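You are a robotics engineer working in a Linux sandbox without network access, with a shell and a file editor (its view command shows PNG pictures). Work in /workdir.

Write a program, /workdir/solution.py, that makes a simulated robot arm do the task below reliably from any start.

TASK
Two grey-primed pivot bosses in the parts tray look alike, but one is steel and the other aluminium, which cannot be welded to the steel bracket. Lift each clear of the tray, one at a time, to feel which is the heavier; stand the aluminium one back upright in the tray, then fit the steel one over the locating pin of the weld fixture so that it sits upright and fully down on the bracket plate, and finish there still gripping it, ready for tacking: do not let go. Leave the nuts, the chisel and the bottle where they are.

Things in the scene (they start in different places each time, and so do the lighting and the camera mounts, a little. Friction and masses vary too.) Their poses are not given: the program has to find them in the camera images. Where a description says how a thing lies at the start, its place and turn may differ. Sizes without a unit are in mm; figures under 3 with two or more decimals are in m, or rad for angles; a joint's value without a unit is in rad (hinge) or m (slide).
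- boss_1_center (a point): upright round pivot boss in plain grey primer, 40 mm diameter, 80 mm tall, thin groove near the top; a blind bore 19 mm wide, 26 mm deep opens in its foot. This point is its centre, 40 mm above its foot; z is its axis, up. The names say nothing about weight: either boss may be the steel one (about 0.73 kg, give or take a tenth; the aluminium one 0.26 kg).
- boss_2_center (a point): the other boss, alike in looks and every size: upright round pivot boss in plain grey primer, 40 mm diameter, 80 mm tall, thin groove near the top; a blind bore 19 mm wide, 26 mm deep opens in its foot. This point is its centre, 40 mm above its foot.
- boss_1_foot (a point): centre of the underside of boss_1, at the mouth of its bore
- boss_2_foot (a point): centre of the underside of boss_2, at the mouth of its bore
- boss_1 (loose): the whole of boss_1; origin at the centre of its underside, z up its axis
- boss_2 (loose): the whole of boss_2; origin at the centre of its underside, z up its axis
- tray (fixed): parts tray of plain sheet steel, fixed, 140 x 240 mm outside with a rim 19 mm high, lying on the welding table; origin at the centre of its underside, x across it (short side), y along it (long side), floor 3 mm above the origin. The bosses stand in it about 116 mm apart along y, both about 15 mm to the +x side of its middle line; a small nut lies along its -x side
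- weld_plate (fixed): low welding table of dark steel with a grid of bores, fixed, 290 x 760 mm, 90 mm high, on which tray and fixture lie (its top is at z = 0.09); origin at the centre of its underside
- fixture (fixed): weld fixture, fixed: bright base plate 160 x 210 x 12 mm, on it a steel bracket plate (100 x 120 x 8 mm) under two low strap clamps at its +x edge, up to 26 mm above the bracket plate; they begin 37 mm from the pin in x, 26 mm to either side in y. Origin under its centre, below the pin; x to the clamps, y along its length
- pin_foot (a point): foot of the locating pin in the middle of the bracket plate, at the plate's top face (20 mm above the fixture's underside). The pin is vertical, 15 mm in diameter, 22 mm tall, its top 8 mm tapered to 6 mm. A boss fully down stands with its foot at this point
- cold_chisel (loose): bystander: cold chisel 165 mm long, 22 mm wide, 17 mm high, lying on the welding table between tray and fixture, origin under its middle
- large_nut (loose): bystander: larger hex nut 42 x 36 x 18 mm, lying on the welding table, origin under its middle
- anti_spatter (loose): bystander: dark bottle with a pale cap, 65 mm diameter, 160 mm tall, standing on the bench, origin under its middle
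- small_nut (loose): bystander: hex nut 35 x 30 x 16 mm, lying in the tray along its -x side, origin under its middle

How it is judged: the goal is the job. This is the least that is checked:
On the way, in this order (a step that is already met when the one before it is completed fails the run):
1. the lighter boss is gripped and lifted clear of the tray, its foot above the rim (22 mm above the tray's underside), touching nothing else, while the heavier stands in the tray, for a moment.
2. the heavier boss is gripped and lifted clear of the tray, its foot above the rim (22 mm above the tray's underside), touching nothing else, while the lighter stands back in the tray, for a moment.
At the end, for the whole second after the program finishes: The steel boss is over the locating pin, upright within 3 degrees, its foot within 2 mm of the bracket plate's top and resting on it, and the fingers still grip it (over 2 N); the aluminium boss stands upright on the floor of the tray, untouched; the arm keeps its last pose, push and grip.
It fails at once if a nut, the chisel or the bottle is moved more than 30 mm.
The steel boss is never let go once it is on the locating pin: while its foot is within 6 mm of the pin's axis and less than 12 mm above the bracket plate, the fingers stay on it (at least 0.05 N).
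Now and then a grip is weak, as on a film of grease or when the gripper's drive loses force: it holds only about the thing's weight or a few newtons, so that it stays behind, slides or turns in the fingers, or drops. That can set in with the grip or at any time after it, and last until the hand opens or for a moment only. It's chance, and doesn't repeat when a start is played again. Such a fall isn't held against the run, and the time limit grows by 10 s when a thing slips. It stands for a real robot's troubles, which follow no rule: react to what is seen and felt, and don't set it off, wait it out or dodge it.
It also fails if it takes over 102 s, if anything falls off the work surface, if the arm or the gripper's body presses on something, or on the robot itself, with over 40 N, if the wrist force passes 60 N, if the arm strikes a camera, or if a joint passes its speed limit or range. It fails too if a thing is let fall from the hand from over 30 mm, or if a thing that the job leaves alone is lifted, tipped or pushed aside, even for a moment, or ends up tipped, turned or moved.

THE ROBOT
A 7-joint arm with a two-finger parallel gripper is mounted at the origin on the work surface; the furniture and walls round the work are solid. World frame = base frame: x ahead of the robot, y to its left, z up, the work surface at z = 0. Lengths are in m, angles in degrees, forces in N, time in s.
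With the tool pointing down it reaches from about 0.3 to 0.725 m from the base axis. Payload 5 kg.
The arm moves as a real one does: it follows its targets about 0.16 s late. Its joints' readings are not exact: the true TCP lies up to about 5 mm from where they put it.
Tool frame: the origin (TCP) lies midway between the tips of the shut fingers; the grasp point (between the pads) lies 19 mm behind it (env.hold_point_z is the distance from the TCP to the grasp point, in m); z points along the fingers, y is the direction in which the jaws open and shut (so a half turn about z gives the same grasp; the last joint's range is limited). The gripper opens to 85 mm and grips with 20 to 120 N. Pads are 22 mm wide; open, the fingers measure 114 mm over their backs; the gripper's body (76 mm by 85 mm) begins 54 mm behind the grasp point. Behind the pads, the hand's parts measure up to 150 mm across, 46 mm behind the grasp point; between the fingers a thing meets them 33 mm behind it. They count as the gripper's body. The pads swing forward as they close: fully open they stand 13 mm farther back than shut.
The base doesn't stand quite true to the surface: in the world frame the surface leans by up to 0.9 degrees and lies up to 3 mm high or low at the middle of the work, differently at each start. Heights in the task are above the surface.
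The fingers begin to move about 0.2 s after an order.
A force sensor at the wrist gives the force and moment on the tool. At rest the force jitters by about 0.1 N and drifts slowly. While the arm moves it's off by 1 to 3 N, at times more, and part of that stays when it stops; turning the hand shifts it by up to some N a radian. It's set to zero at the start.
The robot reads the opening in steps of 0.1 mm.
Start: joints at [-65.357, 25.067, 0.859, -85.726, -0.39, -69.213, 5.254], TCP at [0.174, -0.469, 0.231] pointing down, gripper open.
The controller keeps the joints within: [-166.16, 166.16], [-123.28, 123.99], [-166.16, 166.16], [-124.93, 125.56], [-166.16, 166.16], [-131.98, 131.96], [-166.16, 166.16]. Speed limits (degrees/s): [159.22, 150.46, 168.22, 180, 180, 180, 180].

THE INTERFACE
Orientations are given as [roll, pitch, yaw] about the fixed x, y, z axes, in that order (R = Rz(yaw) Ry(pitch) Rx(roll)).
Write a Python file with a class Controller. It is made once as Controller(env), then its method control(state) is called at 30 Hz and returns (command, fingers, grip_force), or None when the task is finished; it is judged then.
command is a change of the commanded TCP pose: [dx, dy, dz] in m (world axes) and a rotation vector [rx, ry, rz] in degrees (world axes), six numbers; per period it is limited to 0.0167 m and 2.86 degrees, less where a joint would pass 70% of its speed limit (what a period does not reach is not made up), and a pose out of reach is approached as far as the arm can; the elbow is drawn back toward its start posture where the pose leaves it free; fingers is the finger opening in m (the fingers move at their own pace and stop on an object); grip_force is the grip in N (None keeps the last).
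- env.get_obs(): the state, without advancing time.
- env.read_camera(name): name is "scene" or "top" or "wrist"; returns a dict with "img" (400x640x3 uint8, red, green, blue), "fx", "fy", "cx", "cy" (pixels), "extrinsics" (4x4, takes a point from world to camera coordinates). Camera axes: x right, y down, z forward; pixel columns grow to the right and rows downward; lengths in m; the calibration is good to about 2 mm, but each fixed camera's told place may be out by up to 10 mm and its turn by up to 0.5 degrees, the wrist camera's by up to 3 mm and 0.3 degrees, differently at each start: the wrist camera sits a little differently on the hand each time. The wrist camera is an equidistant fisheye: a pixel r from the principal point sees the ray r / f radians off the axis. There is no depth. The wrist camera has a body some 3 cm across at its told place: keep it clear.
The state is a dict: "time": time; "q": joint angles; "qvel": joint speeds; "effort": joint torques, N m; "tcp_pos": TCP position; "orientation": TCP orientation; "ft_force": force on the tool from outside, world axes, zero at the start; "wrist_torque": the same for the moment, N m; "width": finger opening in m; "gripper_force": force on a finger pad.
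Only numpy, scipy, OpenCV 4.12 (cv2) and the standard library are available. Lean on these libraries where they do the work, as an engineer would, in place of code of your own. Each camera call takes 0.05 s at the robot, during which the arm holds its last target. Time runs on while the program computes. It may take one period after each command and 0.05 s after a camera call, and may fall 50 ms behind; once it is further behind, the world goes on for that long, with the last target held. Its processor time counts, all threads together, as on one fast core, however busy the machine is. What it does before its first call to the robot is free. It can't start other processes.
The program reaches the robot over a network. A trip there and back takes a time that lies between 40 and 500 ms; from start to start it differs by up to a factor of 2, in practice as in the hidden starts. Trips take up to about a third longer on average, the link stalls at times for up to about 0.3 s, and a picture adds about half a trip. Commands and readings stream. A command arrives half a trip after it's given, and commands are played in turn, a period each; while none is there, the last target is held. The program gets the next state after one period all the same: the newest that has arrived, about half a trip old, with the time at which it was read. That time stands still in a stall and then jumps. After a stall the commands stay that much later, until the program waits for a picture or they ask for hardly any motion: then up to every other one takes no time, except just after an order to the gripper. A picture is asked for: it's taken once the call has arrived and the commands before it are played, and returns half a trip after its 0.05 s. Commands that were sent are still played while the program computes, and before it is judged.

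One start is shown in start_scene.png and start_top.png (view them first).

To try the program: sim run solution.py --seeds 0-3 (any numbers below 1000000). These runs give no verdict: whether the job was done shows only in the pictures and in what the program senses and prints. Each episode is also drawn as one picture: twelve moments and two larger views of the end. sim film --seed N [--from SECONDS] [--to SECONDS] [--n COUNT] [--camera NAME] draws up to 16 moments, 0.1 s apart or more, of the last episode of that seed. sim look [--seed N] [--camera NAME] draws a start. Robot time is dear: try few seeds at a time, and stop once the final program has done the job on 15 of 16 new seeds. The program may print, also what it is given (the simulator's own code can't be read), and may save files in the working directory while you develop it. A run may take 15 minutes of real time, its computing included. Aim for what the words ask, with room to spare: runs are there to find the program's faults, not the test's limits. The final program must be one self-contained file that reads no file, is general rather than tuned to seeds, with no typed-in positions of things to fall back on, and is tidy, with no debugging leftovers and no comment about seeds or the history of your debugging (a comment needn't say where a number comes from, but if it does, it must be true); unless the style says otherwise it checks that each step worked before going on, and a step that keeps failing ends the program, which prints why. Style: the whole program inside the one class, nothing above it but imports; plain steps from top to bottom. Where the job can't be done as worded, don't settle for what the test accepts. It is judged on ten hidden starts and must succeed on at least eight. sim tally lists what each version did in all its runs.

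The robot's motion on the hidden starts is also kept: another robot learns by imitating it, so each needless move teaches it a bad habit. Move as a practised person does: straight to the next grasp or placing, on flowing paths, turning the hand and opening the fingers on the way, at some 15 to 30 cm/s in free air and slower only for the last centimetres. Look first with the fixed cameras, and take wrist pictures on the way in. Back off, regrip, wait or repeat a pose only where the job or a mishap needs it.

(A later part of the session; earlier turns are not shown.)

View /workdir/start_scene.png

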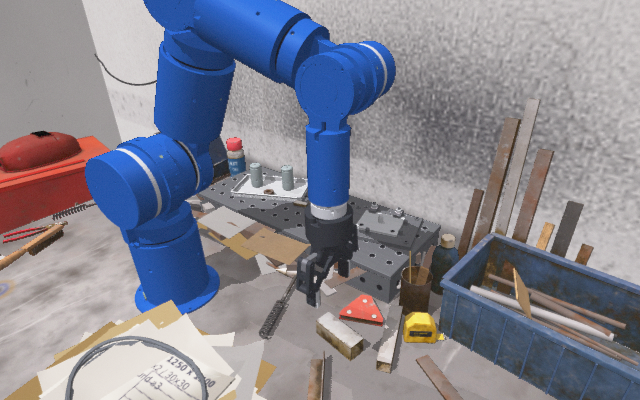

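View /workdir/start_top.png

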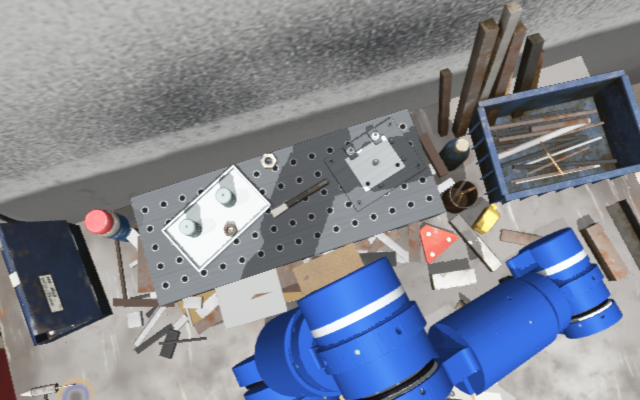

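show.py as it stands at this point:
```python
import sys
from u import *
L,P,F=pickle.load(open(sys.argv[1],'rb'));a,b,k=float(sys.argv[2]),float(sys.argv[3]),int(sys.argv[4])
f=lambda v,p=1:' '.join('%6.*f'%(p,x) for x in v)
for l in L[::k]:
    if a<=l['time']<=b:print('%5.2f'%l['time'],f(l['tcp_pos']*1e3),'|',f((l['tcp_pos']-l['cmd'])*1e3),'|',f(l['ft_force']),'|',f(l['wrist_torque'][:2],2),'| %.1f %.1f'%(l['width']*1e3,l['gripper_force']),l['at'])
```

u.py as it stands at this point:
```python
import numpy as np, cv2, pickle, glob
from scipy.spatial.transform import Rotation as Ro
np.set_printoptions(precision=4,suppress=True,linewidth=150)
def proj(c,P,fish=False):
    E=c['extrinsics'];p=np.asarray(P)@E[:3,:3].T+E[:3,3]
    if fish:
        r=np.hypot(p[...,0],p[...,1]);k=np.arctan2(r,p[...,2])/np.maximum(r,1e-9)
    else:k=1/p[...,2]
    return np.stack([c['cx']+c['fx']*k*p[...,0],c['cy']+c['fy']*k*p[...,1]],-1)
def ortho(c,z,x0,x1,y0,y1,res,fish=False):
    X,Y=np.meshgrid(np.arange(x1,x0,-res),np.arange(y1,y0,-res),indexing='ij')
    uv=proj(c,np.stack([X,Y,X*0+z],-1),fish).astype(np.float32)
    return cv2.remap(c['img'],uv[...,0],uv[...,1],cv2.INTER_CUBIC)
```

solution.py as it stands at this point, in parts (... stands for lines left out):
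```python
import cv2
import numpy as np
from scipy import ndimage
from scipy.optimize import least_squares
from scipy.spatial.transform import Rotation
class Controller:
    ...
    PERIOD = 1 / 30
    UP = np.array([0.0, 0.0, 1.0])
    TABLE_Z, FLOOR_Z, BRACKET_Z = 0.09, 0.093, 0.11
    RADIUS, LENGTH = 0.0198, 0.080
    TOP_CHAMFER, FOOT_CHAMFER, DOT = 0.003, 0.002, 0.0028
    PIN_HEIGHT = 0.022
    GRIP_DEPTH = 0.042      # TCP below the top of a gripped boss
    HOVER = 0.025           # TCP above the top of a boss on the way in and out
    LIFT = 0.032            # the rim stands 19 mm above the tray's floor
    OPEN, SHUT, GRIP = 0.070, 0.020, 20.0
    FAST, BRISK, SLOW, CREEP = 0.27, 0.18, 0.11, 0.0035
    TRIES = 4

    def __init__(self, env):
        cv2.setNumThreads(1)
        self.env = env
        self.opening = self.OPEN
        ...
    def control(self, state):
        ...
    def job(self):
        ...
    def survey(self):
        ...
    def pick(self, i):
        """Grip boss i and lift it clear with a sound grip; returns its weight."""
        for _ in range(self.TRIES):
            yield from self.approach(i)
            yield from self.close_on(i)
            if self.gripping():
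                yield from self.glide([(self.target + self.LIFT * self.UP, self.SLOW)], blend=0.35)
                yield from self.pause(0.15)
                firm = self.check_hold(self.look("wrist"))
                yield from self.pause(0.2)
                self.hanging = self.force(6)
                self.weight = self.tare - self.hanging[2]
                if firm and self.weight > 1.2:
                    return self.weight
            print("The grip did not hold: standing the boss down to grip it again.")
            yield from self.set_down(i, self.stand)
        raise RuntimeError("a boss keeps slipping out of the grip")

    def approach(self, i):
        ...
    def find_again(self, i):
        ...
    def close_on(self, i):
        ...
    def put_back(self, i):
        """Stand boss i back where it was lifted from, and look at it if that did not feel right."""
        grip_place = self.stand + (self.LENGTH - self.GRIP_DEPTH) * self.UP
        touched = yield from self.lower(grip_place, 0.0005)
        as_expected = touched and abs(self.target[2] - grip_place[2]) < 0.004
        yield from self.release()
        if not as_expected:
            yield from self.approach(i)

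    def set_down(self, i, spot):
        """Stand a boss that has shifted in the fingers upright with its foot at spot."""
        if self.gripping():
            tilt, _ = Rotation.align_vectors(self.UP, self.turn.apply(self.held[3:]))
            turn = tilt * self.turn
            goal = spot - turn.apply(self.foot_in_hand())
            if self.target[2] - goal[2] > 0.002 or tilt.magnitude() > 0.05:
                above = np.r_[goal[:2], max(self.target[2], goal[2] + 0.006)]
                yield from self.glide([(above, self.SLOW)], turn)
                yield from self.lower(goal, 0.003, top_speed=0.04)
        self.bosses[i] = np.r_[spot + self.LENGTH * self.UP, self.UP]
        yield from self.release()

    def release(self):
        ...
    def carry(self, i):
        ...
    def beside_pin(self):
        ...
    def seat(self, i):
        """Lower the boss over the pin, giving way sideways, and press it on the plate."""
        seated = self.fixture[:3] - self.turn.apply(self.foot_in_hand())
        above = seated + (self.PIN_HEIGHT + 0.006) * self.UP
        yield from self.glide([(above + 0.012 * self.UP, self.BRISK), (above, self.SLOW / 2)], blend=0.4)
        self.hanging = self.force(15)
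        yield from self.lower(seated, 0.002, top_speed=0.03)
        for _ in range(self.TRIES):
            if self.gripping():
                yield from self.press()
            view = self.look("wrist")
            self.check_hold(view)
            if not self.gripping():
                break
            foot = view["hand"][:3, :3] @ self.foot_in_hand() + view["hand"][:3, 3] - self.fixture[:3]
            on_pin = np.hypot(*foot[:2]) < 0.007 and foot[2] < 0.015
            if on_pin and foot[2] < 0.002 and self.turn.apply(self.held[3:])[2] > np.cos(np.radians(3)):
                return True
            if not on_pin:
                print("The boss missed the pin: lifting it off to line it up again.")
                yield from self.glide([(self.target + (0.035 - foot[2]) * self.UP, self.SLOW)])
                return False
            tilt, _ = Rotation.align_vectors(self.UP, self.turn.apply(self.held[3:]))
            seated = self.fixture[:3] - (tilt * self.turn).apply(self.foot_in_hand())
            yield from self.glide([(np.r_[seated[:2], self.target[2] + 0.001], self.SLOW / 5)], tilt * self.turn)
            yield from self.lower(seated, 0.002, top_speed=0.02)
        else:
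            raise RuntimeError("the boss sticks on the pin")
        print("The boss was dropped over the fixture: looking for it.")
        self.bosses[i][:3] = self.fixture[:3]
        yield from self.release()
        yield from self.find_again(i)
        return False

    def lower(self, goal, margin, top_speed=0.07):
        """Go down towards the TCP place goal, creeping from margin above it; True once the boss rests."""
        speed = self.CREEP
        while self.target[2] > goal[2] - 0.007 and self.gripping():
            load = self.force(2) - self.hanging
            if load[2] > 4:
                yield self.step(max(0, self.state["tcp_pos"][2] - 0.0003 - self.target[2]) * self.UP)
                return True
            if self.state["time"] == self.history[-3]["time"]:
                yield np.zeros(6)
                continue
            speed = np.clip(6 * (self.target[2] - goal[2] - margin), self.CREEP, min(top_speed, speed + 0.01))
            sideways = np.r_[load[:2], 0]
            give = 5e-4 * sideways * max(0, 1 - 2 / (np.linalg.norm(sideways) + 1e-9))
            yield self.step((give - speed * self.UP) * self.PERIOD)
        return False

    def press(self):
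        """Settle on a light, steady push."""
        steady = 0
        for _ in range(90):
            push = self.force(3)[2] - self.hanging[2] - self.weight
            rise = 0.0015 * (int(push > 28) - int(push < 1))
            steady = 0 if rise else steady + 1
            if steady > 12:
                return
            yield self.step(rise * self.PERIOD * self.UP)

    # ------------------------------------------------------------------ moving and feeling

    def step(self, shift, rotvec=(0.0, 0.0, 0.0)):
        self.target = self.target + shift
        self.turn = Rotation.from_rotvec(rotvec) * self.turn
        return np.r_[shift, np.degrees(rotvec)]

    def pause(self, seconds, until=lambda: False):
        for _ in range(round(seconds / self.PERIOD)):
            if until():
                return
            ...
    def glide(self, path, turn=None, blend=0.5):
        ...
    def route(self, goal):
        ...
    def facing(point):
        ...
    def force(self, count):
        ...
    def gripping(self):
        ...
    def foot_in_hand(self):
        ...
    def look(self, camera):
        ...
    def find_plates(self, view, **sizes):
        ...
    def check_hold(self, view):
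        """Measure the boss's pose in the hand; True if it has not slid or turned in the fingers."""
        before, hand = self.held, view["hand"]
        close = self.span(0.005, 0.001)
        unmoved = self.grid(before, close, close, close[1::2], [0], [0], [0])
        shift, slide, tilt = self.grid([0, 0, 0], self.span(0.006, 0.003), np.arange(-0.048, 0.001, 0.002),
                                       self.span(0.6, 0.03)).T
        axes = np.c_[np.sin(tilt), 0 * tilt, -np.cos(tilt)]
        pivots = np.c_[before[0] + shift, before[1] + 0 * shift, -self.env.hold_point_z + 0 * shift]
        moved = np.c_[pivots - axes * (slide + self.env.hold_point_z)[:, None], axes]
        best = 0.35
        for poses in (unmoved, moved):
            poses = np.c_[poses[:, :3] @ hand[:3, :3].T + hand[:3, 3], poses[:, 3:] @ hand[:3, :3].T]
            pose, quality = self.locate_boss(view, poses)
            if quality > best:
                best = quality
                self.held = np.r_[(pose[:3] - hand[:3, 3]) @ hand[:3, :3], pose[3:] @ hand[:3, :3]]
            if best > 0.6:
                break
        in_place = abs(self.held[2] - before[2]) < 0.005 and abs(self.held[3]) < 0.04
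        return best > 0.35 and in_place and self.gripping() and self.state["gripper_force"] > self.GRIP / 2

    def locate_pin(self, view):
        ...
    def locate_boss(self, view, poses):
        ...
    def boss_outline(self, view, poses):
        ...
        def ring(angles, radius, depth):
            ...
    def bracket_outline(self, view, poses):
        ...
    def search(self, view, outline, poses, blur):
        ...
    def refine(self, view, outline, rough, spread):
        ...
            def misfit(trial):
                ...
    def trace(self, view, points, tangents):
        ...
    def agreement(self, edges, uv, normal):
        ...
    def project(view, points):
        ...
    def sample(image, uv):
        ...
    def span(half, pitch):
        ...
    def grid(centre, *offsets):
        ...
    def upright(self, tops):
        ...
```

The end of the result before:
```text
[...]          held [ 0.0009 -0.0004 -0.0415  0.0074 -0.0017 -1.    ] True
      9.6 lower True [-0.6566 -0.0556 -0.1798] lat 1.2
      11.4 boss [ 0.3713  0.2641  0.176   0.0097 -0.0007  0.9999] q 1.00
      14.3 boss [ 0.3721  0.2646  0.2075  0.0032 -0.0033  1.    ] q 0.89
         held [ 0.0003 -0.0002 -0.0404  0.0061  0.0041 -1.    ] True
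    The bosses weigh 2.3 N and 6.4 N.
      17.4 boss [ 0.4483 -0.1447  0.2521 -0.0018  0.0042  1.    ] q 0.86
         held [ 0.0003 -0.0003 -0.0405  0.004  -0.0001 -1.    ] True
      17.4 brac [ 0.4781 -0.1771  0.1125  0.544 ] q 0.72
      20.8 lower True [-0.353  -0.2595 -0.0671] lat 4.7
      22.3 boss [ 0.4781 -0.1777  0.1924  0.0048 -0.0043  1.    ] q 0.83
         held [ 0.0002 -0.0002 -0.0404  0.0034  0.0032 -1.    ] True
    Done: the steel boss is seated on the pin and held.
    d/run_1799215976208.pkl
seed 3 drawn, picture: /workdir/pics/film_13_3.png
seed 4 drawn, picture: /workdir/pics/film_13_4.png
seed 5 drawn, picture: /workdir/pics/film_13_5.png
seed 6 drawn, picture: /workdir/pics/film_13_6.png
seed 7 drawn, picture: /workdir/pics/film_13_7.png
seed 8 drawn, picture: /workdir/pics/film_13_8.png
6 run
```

```bash
cd /workdir; python3 show.py d/run_1799215965042.pkl 18 23 2;echo; python3 show.py d/run_1799215949367.pkl 25 30 3; echo; python3 show.py d/run_1799215895784.pkl 17.5 21 2
```

```bash
cd /workdir; cat > t5.py <<'E'
from u import *
from solution import Controller
class Env:
    def read_camera(s,n):return s.p
e=Env();c=Controller(e);c.mount=np.eye(4)
def V(p):e.p=p;return c.look('wrist')
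J=[]
for f in sorted(glob.glob('d/run_17992159*')+glob.glob('d/run_17992158*')):
    L,P,F=pickle.load(open(f,'rb'))
    k=[j for j,x in enumerate(F) if x[1][:2]=='br'][0];i,n,ps,q=F[k];b=F[k-1][2]
    p2,q2=c.refine(V(P[F[k+1][0]]),c.bracket_outline,ps,np.array([.01,.01,.01,.1]));b2=F[k+1][2]
    print(f,ps,p2,round(q2,2),'foot',b2[:3]-.08*b2[3:])
    w=P[i];uv=c.project(w,getattr(c,n)(w,ps[None])[0][0]);g=cv2.resize(w['img'][...,::-1],None,fx=3,fy=3,interpolation=cv2.INTER_CUBIC)
    for u in uv:cv2.circle(g,(int(u[0]*3+1.5),int(u[1]*3+1.5)),1,(0,0,255),-1)
    J.append(cv2.getRectSubPix(g,(640,640),tuple(uv.mean(0)*3)))
cv2.imwrite('m.png',np.vstack([np.hstack(J[:3]),np.hstack(J[3:6])]))
E
python3 t5.py
```

View /workdir/m.png

```text
18.03  531.4 -126.5  175.0 |    0.1    0.3   10.7 |   -0.1    0.3   -6.9 |   0.04   0.01 | 39.8 21.2 seat/lower/lower
18.09  531.4 -126.8  173.8 |    0.1   -0.0   11.4 |   -0.4    0.6   -7.2 |   0.04   0.01 | 39.8 21.2 seat/lower/lower
18.17  531.4 -127.0  172.1 |    0.1   -0.3   11.8 |   -0.4    0.6   -7.1 |   0.05   0.02 | 39.8 21.2 seat/lower/lower
18.23  531.5 -127.2  170.6 |    0.2   -0.4   12.3 |   -0.5    0.4   -6.9 |   0.05   0.02 | 39.8 21.2 seat/lower/lower
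18.30  531.7 -127.2  169.3 |    0.4   -0.4   12.9 |   -0.5    0.2   -7.0 |   0.05   0.02 | 39.8 21.2 seat/lower/lower
18.37  532.0 -127.2  167.9 |    0.6   -0.4   12.9 |   -0.7    0.5   -7.1 |   0.05   0.02 | 39.8 21.2 seat/lower/lower
18.43  532.2 -127.2  166.6 |    0.9   -0.4   12.4 |   -0.5    0.4   -6.2 |   0.04   0.00 | 39.8 21.2 seat/lower/lower
18.50  532.2 -127.2  164.6 |    0.9   -0.4   11.0 |   -0.2    0.3   -6.7 |   0.05   0.02 | 39.8 21.2 seat/lower/lower
18.55  532.1 -127.2  162.6 |    0.7   -0.4    9.4 |   -1.3    0.1   -6.2 |  -0.00   0.20 | 39.8 21.2 seat/lower/lower
18.63  531.4 -127.3  159.2 |    0.1   -0.5    6.2 |   -0.9    0.1   -7.2 |   0.00   0.16 | 39.8 21.1 seat/lower/lower
18.69  531.3 -127.2  157.0 |   -0.0   -0.4    4.3 |   -0.7    0.5   -7.5 |   0.03   0.07 | 39.8 21.2 seat/lower/lower
18.77  531.2 -127.1  155.2 |   -0.1   -0.3    2.7 |   -0.5    0.2   -7.5 |   0.04   0.04 | 39.8 21.2 seat/lower/lower
18.83  531.3 -127.0  154.3 |   -0.0   -0.3    2.1 |   -0.3    0.4   -6.9 |   0.02   0.07 | 39.8 21.2 seat/lower/lower
18.90  531.3 -127.1  153.8 |    0.0   -0.3    1.8 |   -0.8    0.3   -7.0 |   0.02   0.08 | 39.8 21.2 seat/lower/lower
18.96  531.3 -127.1  153.3 |   -0.0   -0.3    1.5 |   -0.6    0.3   -7.0 |   0.02   0.06 | 39.8 21.2 seat/lower/lower
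19.02  531.5 -127.2  153.0 |    0.1   -0.5    0.3 |    0.3    0.1    3.2 |   0.13  -0.09 | 39.8 22.3 seat/lower/lower
19.10  531.7 -127.5  152.8 |    0.4   -0.7    0.1 |   -0.8    0.5   13.0 |   0.44   0.15 | 39.8 23.6 seat/press
19.17  531.9 -127.6  152.7 |    0.5   -0.8    0.0 |   -2.6    2.0   24.1 |   0.84   0.40 | 39.8 25.3 seat/press
19.21  531.9 -127.7  152.6 |    0.6   -0.9   -0.1 |   -4.1    3.0   31.8 |   1.13   0.61 | 39.8 26.3 seat/press
19.30  531.9 -127.9  152.4 |    0.6   -1.1   -0.4 |   -7.9    4.5   45.7 |   1.47   1.24 | 39.8 28.5 seat/press
19.36  532.0 -127.9  152.3 |    0.7   -1.2   -0.6 |   -9.6    5.7   49.2 |   1.52   1.55 | 39.8 29.1 seat/press
19.43  532.1 -128.0  152.1 |    0.8   -1.2   -0.8 |  -11.8    6.9   56.1 |   1.73   1.91 | 39.8 29.9 seat/press
19.48  532.2 -128.0  152.1 |    0.8   -1.2   -1.0 |  -12.7    8.4   60.9 |   2.02   2.02 | 39.9 30.2 seat/press
19.57  532.2 -128.0  152.2 |    0.8   -1.2   -1.0 |  -11.3    6.5   52.2 |   1.66   1.82 | 39.8 29.3 seat/press
19.63  532.1 -127.9  152.2 |    0.7   -1.2   -1.1 |   -9.4    5.9   50.2 |   1.56   1.46 | 39.8 29.2 seat/press
19.70  532.1 -127.9  152.2 |    0.7   -1.2   -1.2 |   -9.2    5.5   48.5 |   1.49   1.43 | 39.8 29.1 seat/press
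19.77  532.1 -127.9  152.2 |    0.7   -1.2   -1.3 |   -9.2    5.5   47.8 |   1.48   1.39 | 39.8 29.1 seat/press
19.82  532.1 -127.9  152.2 |    0.7   -1.2   -1.4 |   -9.0    5.4   46.5 |   1.43   1.35 | 39.8 29.0 seat/press
19.90  532.0 -127.9  152.2 |    0.7   -1.2   -1.5 |   -8.3    4.9   44.7 |   1.37   1.25 | 39.8 28.8 seat/press
19.96  532.0 -127.9  152.2 |    0.7   -1.2   -1.6 |   -8.0    4.7   43.3 |   1.31   1.18 | 39.8 28.7 seat/press
20.03  532.0 -127.9  152.2 |    0.7   -1.1   -1.6 |   -7.4    4.4   41.7 |   1.25   1.11 | 39.8 28.5 seat/press
20.10  532.0 -127.9  152.3 |    0.7   -1.1   -1.7 |   -7.2    4.2   40.4 |   1.21   1.05 | 39.8 28.4 seat/press
20.17  532.0 -127.9  152.3 |    0.7   -1.1   -1.8 |   -6.8    3.9   39.0 |   1.16   0.99 | 39.8 28.3 seat/press
20.23  532.0 -127.9  152.3 |    0.7   -1.1   -1.9 |   -6.4    3.8   37.5 |   1.11   0.93 | 39.8 28.1 seat/press
20.29  532.0 -127.9  152.3 |    0.7   -1.1   -2.0 |   -6.2    3.5   36.3 |   1.07   0.89 | 39.8 28.0 seat/press
20.35  532.0 -127.9  152.3 |    0.6   -1.1   -2.1 |   -5.7    3.3   35.0 |   1.03   0.84 | 39.8 27.9 seat/press
20.40  532.0 -127.9  152.3 |    0.6   -1.1   -2.2 |   -5.6    3.1   34.0 |   0.98   0.79 | 39.8 27.8 seat/press
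20.49  532.0 -127.9  152.3 |    0.6   -1.1   -2.3 |   -5.1    2.9   32.3 |   0.92   0.72 | 39.8 27.6 seat/press
20.55  532.0 -127.9  152.3 |    0.6   -1.1   -2.3 |   -4.9    2.6   30.9 |   0.88   0.68 | 39.8 27.5 seat/press
20.63  532.0 -127.8  152.3 |    0.6   -1.1   -2.4 |   -4.6    2.3   29.4 |   0.84   0.63 | 39.8 27.3 seat/press
20.70  531.9 -127.8  152.4 |    0.6   -1.1   -2.5 |   -4.4    2.2   28.1 |   0.79   0.59 | 39.8 27.1 seat/press
20.77  531.9 -127.8  152.4 |    0.6   -1.1   -2.5 |   -4.1    1.9   26.8 |   0.74   0.55 | 39.8 27.0 seat/press
20.83  531.9 -127.8  152.4 |    0.6   -1.1   -2.4 |   -3.7    1.9   25.5 |   0.70   0.51 | 39.8 26.8 seat/press
20.88  531.9 -127.8  152.4 |    0.6   -1.1   -2.4 |   -3.8    1.7   24.6 |   0.67   0.48 | 39.8 26.7 seat/press
20.96  531.9 -127.8  152.4 |    0.6   -1.0   -2.4 |   -3.5    1.5   23.0 |   0.62   0.45 | 39.8 26.5 seat/press
21.03  531.9 -127.8  152.4 |    0.6   -1.0   -2.4 |   -3.1    1.4   22.4 |   0.59   0.40 | 39.8 26.4 seat/press
21.09  531.9 -127.8  152.4 |    0.6   -1.0   -2.4 |   -3.0    1.4   22.1 |   0.58   0.36 | 39.8 26.4 

25.01  534.4 -205.6  166.6 |    0.8   -0.5   12.9 |    0.4   -0.9   -6.7 |   0.01  -0.01 | 39.9 21.4 seat/lower/lower
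25.07  534.3 -205.6  164.1 |    0.6   -0.5   11.0 |    0.9   -0.7   -7.0 |   0.01  -0.01 | 39.9 21.4 seat/lower/lower
25.19  533.6 -205.5  159.3 |    0.0   -0.4    6.6 |   -0.0   -0.2   -7.2 |  -0.03   0.14 | 39.9 21.4 seat/lower/lower
25.29  533.5 -205.4  156.1 |   -0.1   -0.3    3.7 |    0.3   -0.2   -7.2 |  -0.01   0.05 | 39.9 21.4 seat/lower/lower
25.39  533.5 -205.4  154.5 |   -0.1   -0.3    2.4 |   -0.1   -0.4   -7.2 |  -0.02   0.09 | 39.9 21.4 seat/lower/lower
25.51  533.6 -205.4  153.5 |   -0.1   -0.3    1.8 |   -0.2   -0.7   -7.0 |  -0.03   0.12 | 39.9 21.4 seat/lower/lower
25.61  533.5 -205.4  152.7 |   -0.1   -0.3    1.4 |    0.1   -0.4   -7.0 |  -0.03   0.10 | 39.9 21.4 seat/lower/lower
25.68  533.5 -205.4  152.3 |   -0.1   -0.3    1.3 |    0.2   -0.5   -7.2 |  -0.02   0.08 | 39.9 21.4 seat/lower/lower
25.80  533.6 -205.4  152.0 |   -0.0   -0.3    0.2 |   -4.8    5.1   20.9 |   0.90   1.02 | 39.9 23.2 seat/press
25.86  533.7 -205.5  151.9 |    0.1   -0.4    0.0 |   -7.1    7.4   32.4 |   1.36   1.44 | 39.9 24.0 seat/press
25.98  533.8 -205.6  151.7 |    0.2   -0.5   -0.3 |   -9.0   10.3   50.9 |   1.97   1.72 | 39.9 25.2 seat/press
26.09  533.9 -205.6  151.4 |    0.3   -0.5   -0.7 |   -9.6   10.0   52.4 |   1.83   1.87 | 39.9 25.2 seat/press
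26.18  534.0 -205.6  151.3 |    0.4   -0.5   -1.0 |   -8.7    9.7   51.2 |   1.92   1.70 | 39.9 25.4 seat/press
26.28  533.9 -205.6  151.3 |    0.3   -0.5   -1.2 |   -7.7    9.2   48.2 |   1.77   1.47 | 39.9 25.2 seat/press
26.40  533.9 -205.6  151.3 |    0.3   -0.5   -1.3 |   -7.0    8.7   46.4 |   1.72   1.32 | 39.9 25.1 seat/press
26.49  533.9 -205.6  151.3 |    0.3   -0.5   -1.4 |   -6.9    8.6   44.9 |   1.64   1.29 | 39.9 24.9 seat/press
26.61  533.9 -205.6  151.3 |    0.2   -0.5   -1.6 |   -6.0    7.8   42.3 |   1.54   1.18 | 39.9 24.8 seat/press
26.71  533.9 -205.5  151.4 |    0.2   -0.5   -1.7 |   -5.6    7.5   40.2 |   1.46   1.10 | 39.9 24.6 seat/press
26.81  533.8 -205.5  151.4 |    0.2   -0.5   -1.8 |   -5.4    7.1   38.4 |   1.38   1.03 | 39.9 24.5 seat/press
26.91  533.8 -205.5  151.4 |    0.2   -0.5   -2.0 |   -5.1    6.7   36.4 |   1.31   0.96 | 39.9 24.3 seat/press
27.01  533.8 -205.5  151.4 |    0.2   -0.5   -2.1 |   -4.7    6.4   34.4 |   1.22   0.90 | 39.9 24.2 seat/press
27.10  533.8 -205.5  151.4 |    0.2   -0.4   -2.2 |   -4.4    6.1   32.8 |   1.17   0.84 | 39.9 24.1 seat/press
27.17  533.8 -205.5  151.4 |    0.2   -0.4   -2.4 |   -4.2    5.8   31.4 |   1.12   0.80 | 39.9 24.0 seat/press
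27.31  533.8 -205.5  151.4 |    0.2   -0.4   -2.5 |   -3.8    5.3   28.9 |   1.03   0.73 | 39.9 23.8 seat/press
27.41  533.8 -205.5  151.5 |    0.1   -0.4   -2.6 |   -3.5    5.0   27.1 |   0.96   0.68 | 39.9 23.6 seat/press
27.49  533.8 -205.5  151.5 |    0.1   -0.4   -2.6 |   -3.3    4.7   25.5 |   0.91   0.65 | 39.9 23.5 seat/press
27.61  533.8 -205.5  151.5 |    0.1   -0.4   -2.6 |   -3.2    4.4   23.2 |   0.85   0.59 | 39.9 23.4 seat/press
27.70  533.8 -205.5  151.5 |    0.1   -0.4   -2.6 |   -2.9    4.2   21.7 |   0.79   0.55 | 39.9 23.3 seat/press
27.81  533.8 -205.5  151.5 |    0.1   -0.4   -2.5 |   -2.6    3.8   20.3 |   0.74   0.51 | 39.9 23.2 seat/glide
28.32  533.7 -205.5  151.5 |    0.1   -0.4   -2.6 |   -1.5    3.1   19.1 |   0.64   0.32 | 39.9 23.0 seat/glide
28.46  533.7 -205.5  151.5 |    0.2   -0.5   -2.9 |   -1.5    3.2   19.3 |   0.66   0.30 | 39.9 23.0 seat/glide
28.55  533.7 -205.5  151.5 |    0.2   -0.6   -3.3 |   -1.5    3.2   19.2 |   0.68   0.30 | 39.9 23.0 seat/glide
28.67  533.7 -205.5  151.5 |    0.3   -0.7   -3.5 |   -1.3    4.2   19.1 |   0.86   0.24 | 39.9 23.0 seat/glide
28.77  533.7 -205.5  151.5 |    0.3   -0.8   -3.5 |    0.2    5.1   19.3 |   1.02  -0.00 | 39.9 23.1 seat/glide
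28.86  533.7 -205.5  151.6 |    0.3   -0.8   -3.5 |    1.9    4.1   14.6 |   0.83  -0.27 | 39.9 22.7 seat/press
28.95  533.6 -205.6  151.6 |    0.2   -0.9   -3.4 |    3.3    1.5    7.9 |   0.39  -0.50 | 39.9 22.2 seat/press
29.07  533.1 -205.7  151.7 |   -0.3   -1.0   -3.4 |    3.1    0.1    3.7 |   0.13  -0.46 | 39.9 21.9 seat/press
29.17  532.4 -205.6  151.8 |   -1.0   -0.9   -3.2 |    0.6   -0.2   -6.4 |   0.00  -0.03 | 39.9 21.1 seat/press
29.26  531.8 -205.5  152.3 |   -1.6   -0.8   -2.5 |    0.1   -0.8   -7.5 |  -0.02   0.03 | 39.9 21.1 seat/press
29.36  532.6 -204.9  153.6 |   -0.8   -0.1   -1.1 |    0.5   -0.2   -7.3 |   0.01   0.00 | 39.9 21.1 seat/press
29.46  533.3 -204.5  154.7 |   -0.2    0.2    0.1 |    0.0   -0.9   -7.2 |  -0.07   0.13 | 39.9 21.1 seat/press
29.54  533.5 -204.6  155.2 |    0.0    0.1    0.8 |   -0.7   -0.8   -7.5 |  -0.10   0.27 | 39.9 21.1 seat/press
29.67  533.4 -204.6  155.3 |    0.0    0.2    1.1 |   -1.0   -0.8   -6.8 |  -0.10   0.29 | 39.9 21.2 seat/press
29.75  533.5 -204.7  155.0 |    0.1    0.1    0.9 |   -0.7   -1.0   -7.1 |  -0.09   0.26 | 39.9 21.2 seat/press
29.83  533.5 -204.8  154.9 |    0.0   -0.1    0.9 |   -0.4   -0.5   -7.3 |  -0.01   0.22 | 39.9 21.2 seat/press
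29.95  533.5 -205.0  154.9 |    0.1   -0.3    1.0 |   -0.6   -0.5   -7.2 |   0.01   0.22 | 39.9 21.2 seat/press

17.54  412.4  238.5  167.6 |    0.5   -0.2   12.1 |   -0.4   -1.0   -7.1 |  -0.02   0.04 | 38.8 28.5 seat/lower/lower
17.62  412.3  238.4  165.2 |    0.5   -0.2   10.4 |   -0.4   -1.1   -7.2 |  -0.01   0.02 | 38.8 28.5 seat/lower/lower
17.68  412.3  238.4  163.7 |    0.5   -0.2    9.4 |   -0.7   -1.0   -7.2 |  -0.03   0.06 | 38.8 28.5 seat/lower/lower
17.74  411.9  238.2  161.6 |    0.0   -0.5    7.6 |   -1.8   -1.9   -7.8 |  -0.22   0.40 | 38.8 28.6 seat/lower/lower
17.83  411.8  238.2  158.8 |   -0.0   -0.4    5.0 |   -1.5   -1.4   -7.3 |  -0.14   0.27 | 38.8 28.6 seat/lower/lower
17.91  411.8  238.2  157.0 |   -0.1   -0.5    3.4 |   -1.0   -1.6   -7.2 |  -0.12   0.19 | 38.8 28.6 seat/lower/lower
17.95  411.8  238.2  156.2 |   -0.1   -0.4    2.9 |   -0.9   -1.6   -7.2 |  -0.11   0.20 | 38.8 28.6 seat/lower/lower
18.03  411.8  238.2  155.2 |   -0.0   -0.4    2.1 |   -1.0   -1.1   -6.7 |  -0.11   0.20 | 38.8 28.6 seat/lower/lower
18.10  411.8  238.2  154.8 |   -0.1   -0.5    1.9 |   -0.8   -1.1   -7.1 |  -0.08   0.15 | 38.8 28.6 seat/lower/lower
18.17  411.7  238.1  154.5 |   -0.2   -0.5    1.8 |   -0.5   -1.2   -7.1 |  -0.04   0.08 | 38.8 28.6 seat/lower/lower
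18.22  411.6  238.0  154.2 |   -0.3   -0.6    1.8 |   -0.5   -1.1   -7.1 |  -0.02   0.03 | 38.8 28.6 seat/lower/lower
18.29  411.5  237.9  153.9 |   -0.4   -0.7    0.3 |   -0.6   -0.2    6.9 |   0.34   0.15 | 38.8 30.1 seat/lower/lower
18.36  411.5  237.8  153.9 |   -0.4   -0.8    0.2 |   -0.7    1.1   18.6 |   0.76   0.29 | 38.8 31.5 seat/press
18.44  411.4  237.8  153.8 |   -0.4   -0.9    0.2 |   -0.2    1.6   24.3 |   0.94   0.27 | 38.8 32.2 seat/press
18.50  411.4  237.7  153.7 |   -0.4   -1.0    0.1 |    0.2    1.7   30.7 |   1.08   0.29 | 38.8 33.2 seat/press
18.57  411.5  237.7  153.7 |   -0.4   -1.0   -0.1 |   -0.3    2.2   34.8 |   1.17   0.44 | 38.8 33.9 seat/press
18.63  411.5  237.7  153.8 |   -0.3   -0.9   -0.1 |   -1.2    0.5   23.6 |   0.66   0.45 | 38.8 32.5 seat/press
18.70  411.5  237.7  153.8 |   -0.4   -0.9   -0.1 |   -0.1    0.8   19.1 |   0.68   0.22 | 38.8 31.9 seat/press
18.76  411.4  237.7  153.8 |   -0.4   -0.9   -0.1 |    0.2    0.5   16.9 |   0.63   0.12 | 38.8 31.7 seat/press
18.84  411.5  237.7  153.8 |   -0.4   -0.9   -0.1 |   -0.1    0.3   16.8 |   0.56   0.19 | 38.8 31.6 seat/press
18.91  411.5  237.7  153.8 |   -0.4   -0.9   -0.1 |   -0.6    0.1   16.4 |   0.50   0.29 | 38.8 31.6 seat/press
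18.97  411.5  237.8  153.8 |   -0.4   -0.9   -0.0 |   -0.7    0.0   15.4 |   0.46   0.31 | 38.8 31.5 seat/press
19.02  411.5  237.8  153.8 |   -0.4   -0.9   -0.0 |   -0.7   -0.1   15.1 |   0.44   0.32 | 38.8 31.4 seat/press
```

```text
d/run_1799215895784.pkl [0.4126 0.2379 0.1139 0.7198] [0.412  0.2374 0.114  0.7155] 0.54 foot [0.4123 0.2366 0.1137]
d/run_1799215895906.pkl [0.3572 0.2282 0.111  0.7271] [0.3572 0.2281 0.1109 0.7228] 0.53 foot [0.3573 0.2277 0.1118]
d/run_1799215899972.pkl [0.3927 0.2456 0.1188 0.5246] [0.3923 0.2453 0.1175 0.5232] 0.51 foot [0.3925 0.245  0.1175]
d/run_1799215949367.pkl [ 0.5326 -0.2049  0.1119  0.4718] [ 0.5318 -0.2055  0.1125  0.4719] 0.53 foot [ 0.5324 -0.2053  0.114 ]
d/run_1799215965042.pkl [ 0.534  -0.1266  0.1131  0.6295] [ 0.5336 -0.1273  0.1139  0.6317] 0.5 foot [ 0.5338 -0.127   0.1149]
d/run_1799215976208.pkl [ 0.4781 -0.1771  0.1125  0.544 ] [ 0.4776 -0.1773  0.1126  0.5433] 0.54 foot [ 0.4778 -0.1773  0.1124]
```

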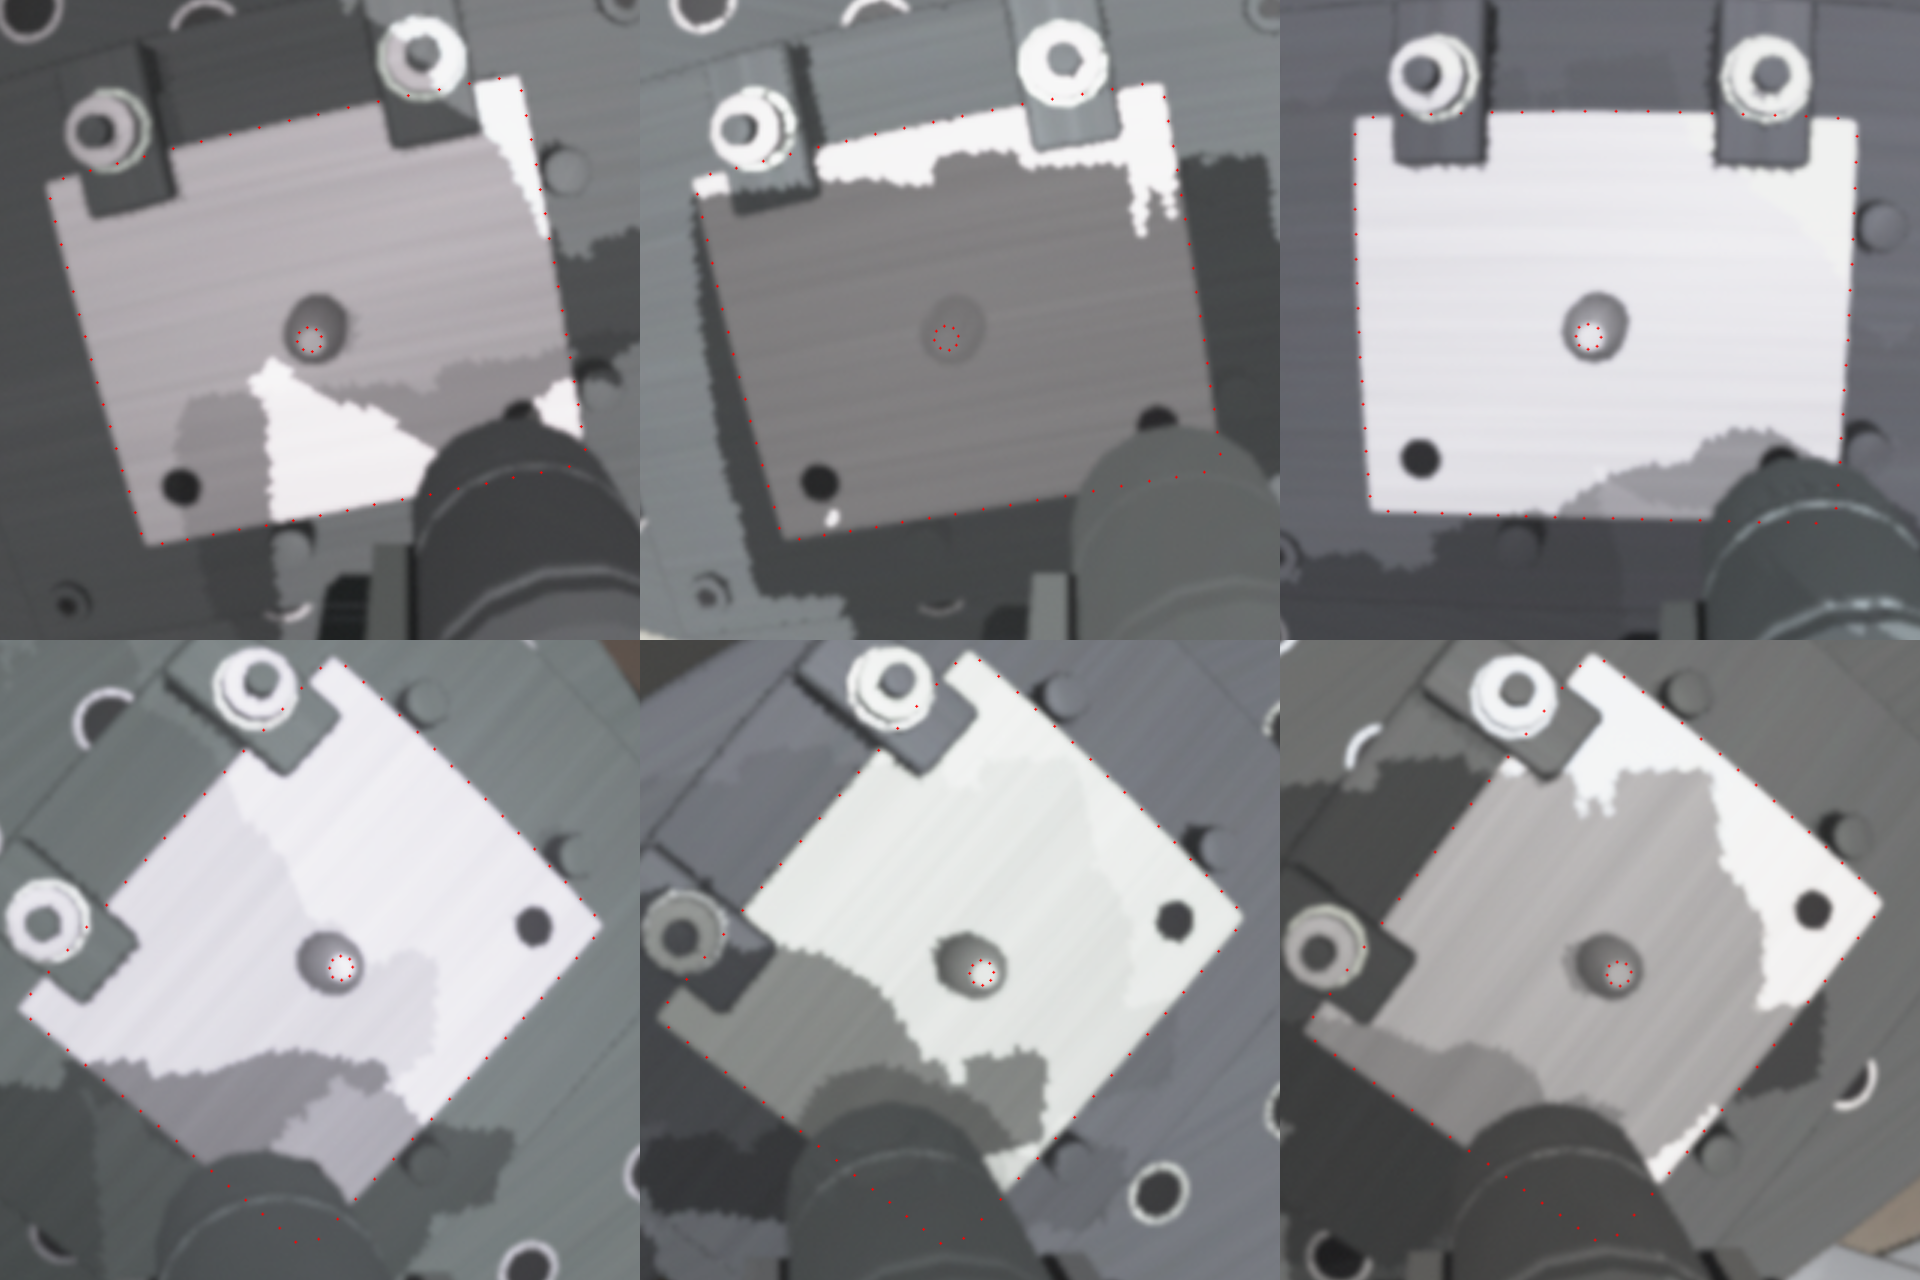

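```bash
cd /workdir; python3 - <<'E'
s=open('solution.py').read()
def R(a,b):
    global s
    assert s.count(a)==1,a
    s=s.replace(a,b)
R("0.11, 0.0035","0.11, 0.0018")
R("touched = yield from self.lower(grip_place, 0.0005)","touched = yield from self.lower(grip_place, max(0, self.GRIP_DEPTH + self.held[2]))")
R("yield from self.lower(seated, 0.002, top_speed=0.03)","yield from self.lower(seated, 0.003 + max(0, -self.held[2] - self.GRIP_DEPTH), top_speed=0.04)")
R("""            if self.gripping():
                yield from self.press()
            view""","""            view""")
R("""foot[2] < 0.002 and self.turn.apply(self.held[3:])[2] > np.cos(np.radians(3)):
                return True
""","""foot[2] < 0.0045 and self.turn.apply(self.held[3:])[2] > np.cos(np.radians(3)):
                yield from self.press()
                return True
""")
R("self.lower(seated, 0.002, top_speed=0.02)","self.lower(seated, 0.003, top_speed=0.02)")
R("- 0.0003 - self.target[2]","- 0.0002 - self.target[2]")
R("""            speed = np.clip(6 * (self.target[2] - goal[2] - margin), self.CREEP, min(top_speed, speed + 0.01))
""","""            speed = min(self.CREEP + 6 * max(0, self.target[2] - goal[2] - margin), speed + 0.01, top_speed)
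""")
a=s.index("    def press");b=s.index("    # ------------------------------------------------------------------ moving")
s=s[:a]+'''    def press(self):
        """Settle on a steady push that keeps the boss on the plate."""
        steady = 0
        for _ in range(120):
            push = self.force(3)[2] - self.hanging[2] - self.weight
            steady = steady + 1 if 1 < push < 38 else 0
            if steady > 9:
                break
            if steady:
                rise = min(0, self.state["tcp_pos"][2] - 0.0002 - self.target[2])
            else:
                rise = np.copysign(self.CREEP * self.PERIOD, push - 20) * 0.7
            yield self.step(rise * self.UP)
        if push < -self.weight / 2 or self.state["gripper_force"] < 2:
            raise RuntimeError("the boss is on the pin but is not held firmly on the plate")

'''+s[b:]
R("abs(self.held[2] - before[2]) < 0.005","abs(self.held[2] - before[2]) < 0.0035")
open('solution.py','w').write(s)
E
cat solution.py wrap.txt > dev.py; sim run dev.py --seeds 4,7,9,10 | grep -v '  boss\| boss \[\|held \[.*True'
```

```text
seed 4: ran (28.59 s, 0.41 s of it while the program computed)
  peaks (forces smoothed over 0.04 s; joint_speed as a share of its limit): {'wrist_N': 50.41, 'joint_speed': 0.2}
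  printed:
      9.0 lower True [-0.5964  0.0009 -0.138 ] lat 1.8
    The bosses weigh 7.2 N and 2.6 N.
      16.4 lower True [0.3427 0.2862 0.1143] lat 1.2
      23.4 brac [ 0.5326 -0.2049  0.1119  0.472 ] q 0.79
      26.3 lower True [-0.2586 -0.2082  1.7682] lat 3.9
    Done: the steel boss is seated on the pin and held.
    d/run_1799216207589.pkl
seed 7: ran (21.23 s, 0.43 s of it while the program computed)
  peaks (forces smoothed over 0.04 s; joint_speed as a share of its limit): {'wrist_N': 47.53, 'joint_speed': 0.2}
  printed:
      8.8 lower True [-0.1905 -0.174  -0.2145] lat 2.2
    The bosses weigh 2.0 N and 7.9 N.
      16.4 brac [ 0.534  -0.1266  0.1131  0.6298] q 0.72
      19.1 lower True [ 0.0561 -0.5553  2.29  ] lat 1.4
    Done: the steel boss is seated on the pin and held.
    d/run_1799216193751.pkl
seed 9: ran (38.31 s, 0.61 s of it while the program computed)
  peaks (forces smoothed over 0.04 s; joint_speed as a share of its limit): {'wrist_N': 32.03, 'joint_speed': 0.19}
  printed:
      9.0 lower True [-0.7716 -0.4961 -0.1102] lat 2.1
         held [ 0.0008  0.0022 -0.0373 -0.0038  0.0057 -1.    ] False
    The grip did not hold: standing the boss down to grip it again.
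      18.6 lower True [ 0.2441 -0.2447 -1.3596] lat 1.5
    The bosses weigh 6.4 N and 2.1 N.
      25.7 lower True [ 0.3896 -0.4306  0.0257] lat 1.6
      32.2 brac [ 0.5088 -0.0833  0.1114  0.4288] q 0.69
      35.4 lower True [-0.5586 -0.357   0.4998] lat 2.0
    Done: the steel boss is seated on the pin and held.
    d/run_1799216274362.pkl
seed 10: ran (22.66 s, 0.45 s of it while the program computed)
  peaks (forces smoothed over 0.04 s; joint_speed as a share of its limit): {'wrist_N': 18.86, 'joint_speed': 0.25}
  printed:
      8.2 lower True [ 1.0157 -0.2496  0.0417] lat 1.3
    The bosses weigh 2.1 N and 7.5 N.
      15.1 brac [0.3757 0.2328 0.1153 0.458 ] q 0.71
      19.9 lower True [ 0.1132 -0.3754 -0.2786] lat 2.9
    Done: the steel boss is seated on the pin and held.
    d/run_1799216193835.pkl
seed 4 drawn, picture: /workdir/pics/film_17_4.png
seed 7 drawn, picture: /workdir/pics/film_17_7.png
seed 9 drawn, picture: /workdir/pics/film_17_9.png
seed 10 drawn, picture: /workdir/pics/film_17_10.png
4 run
```

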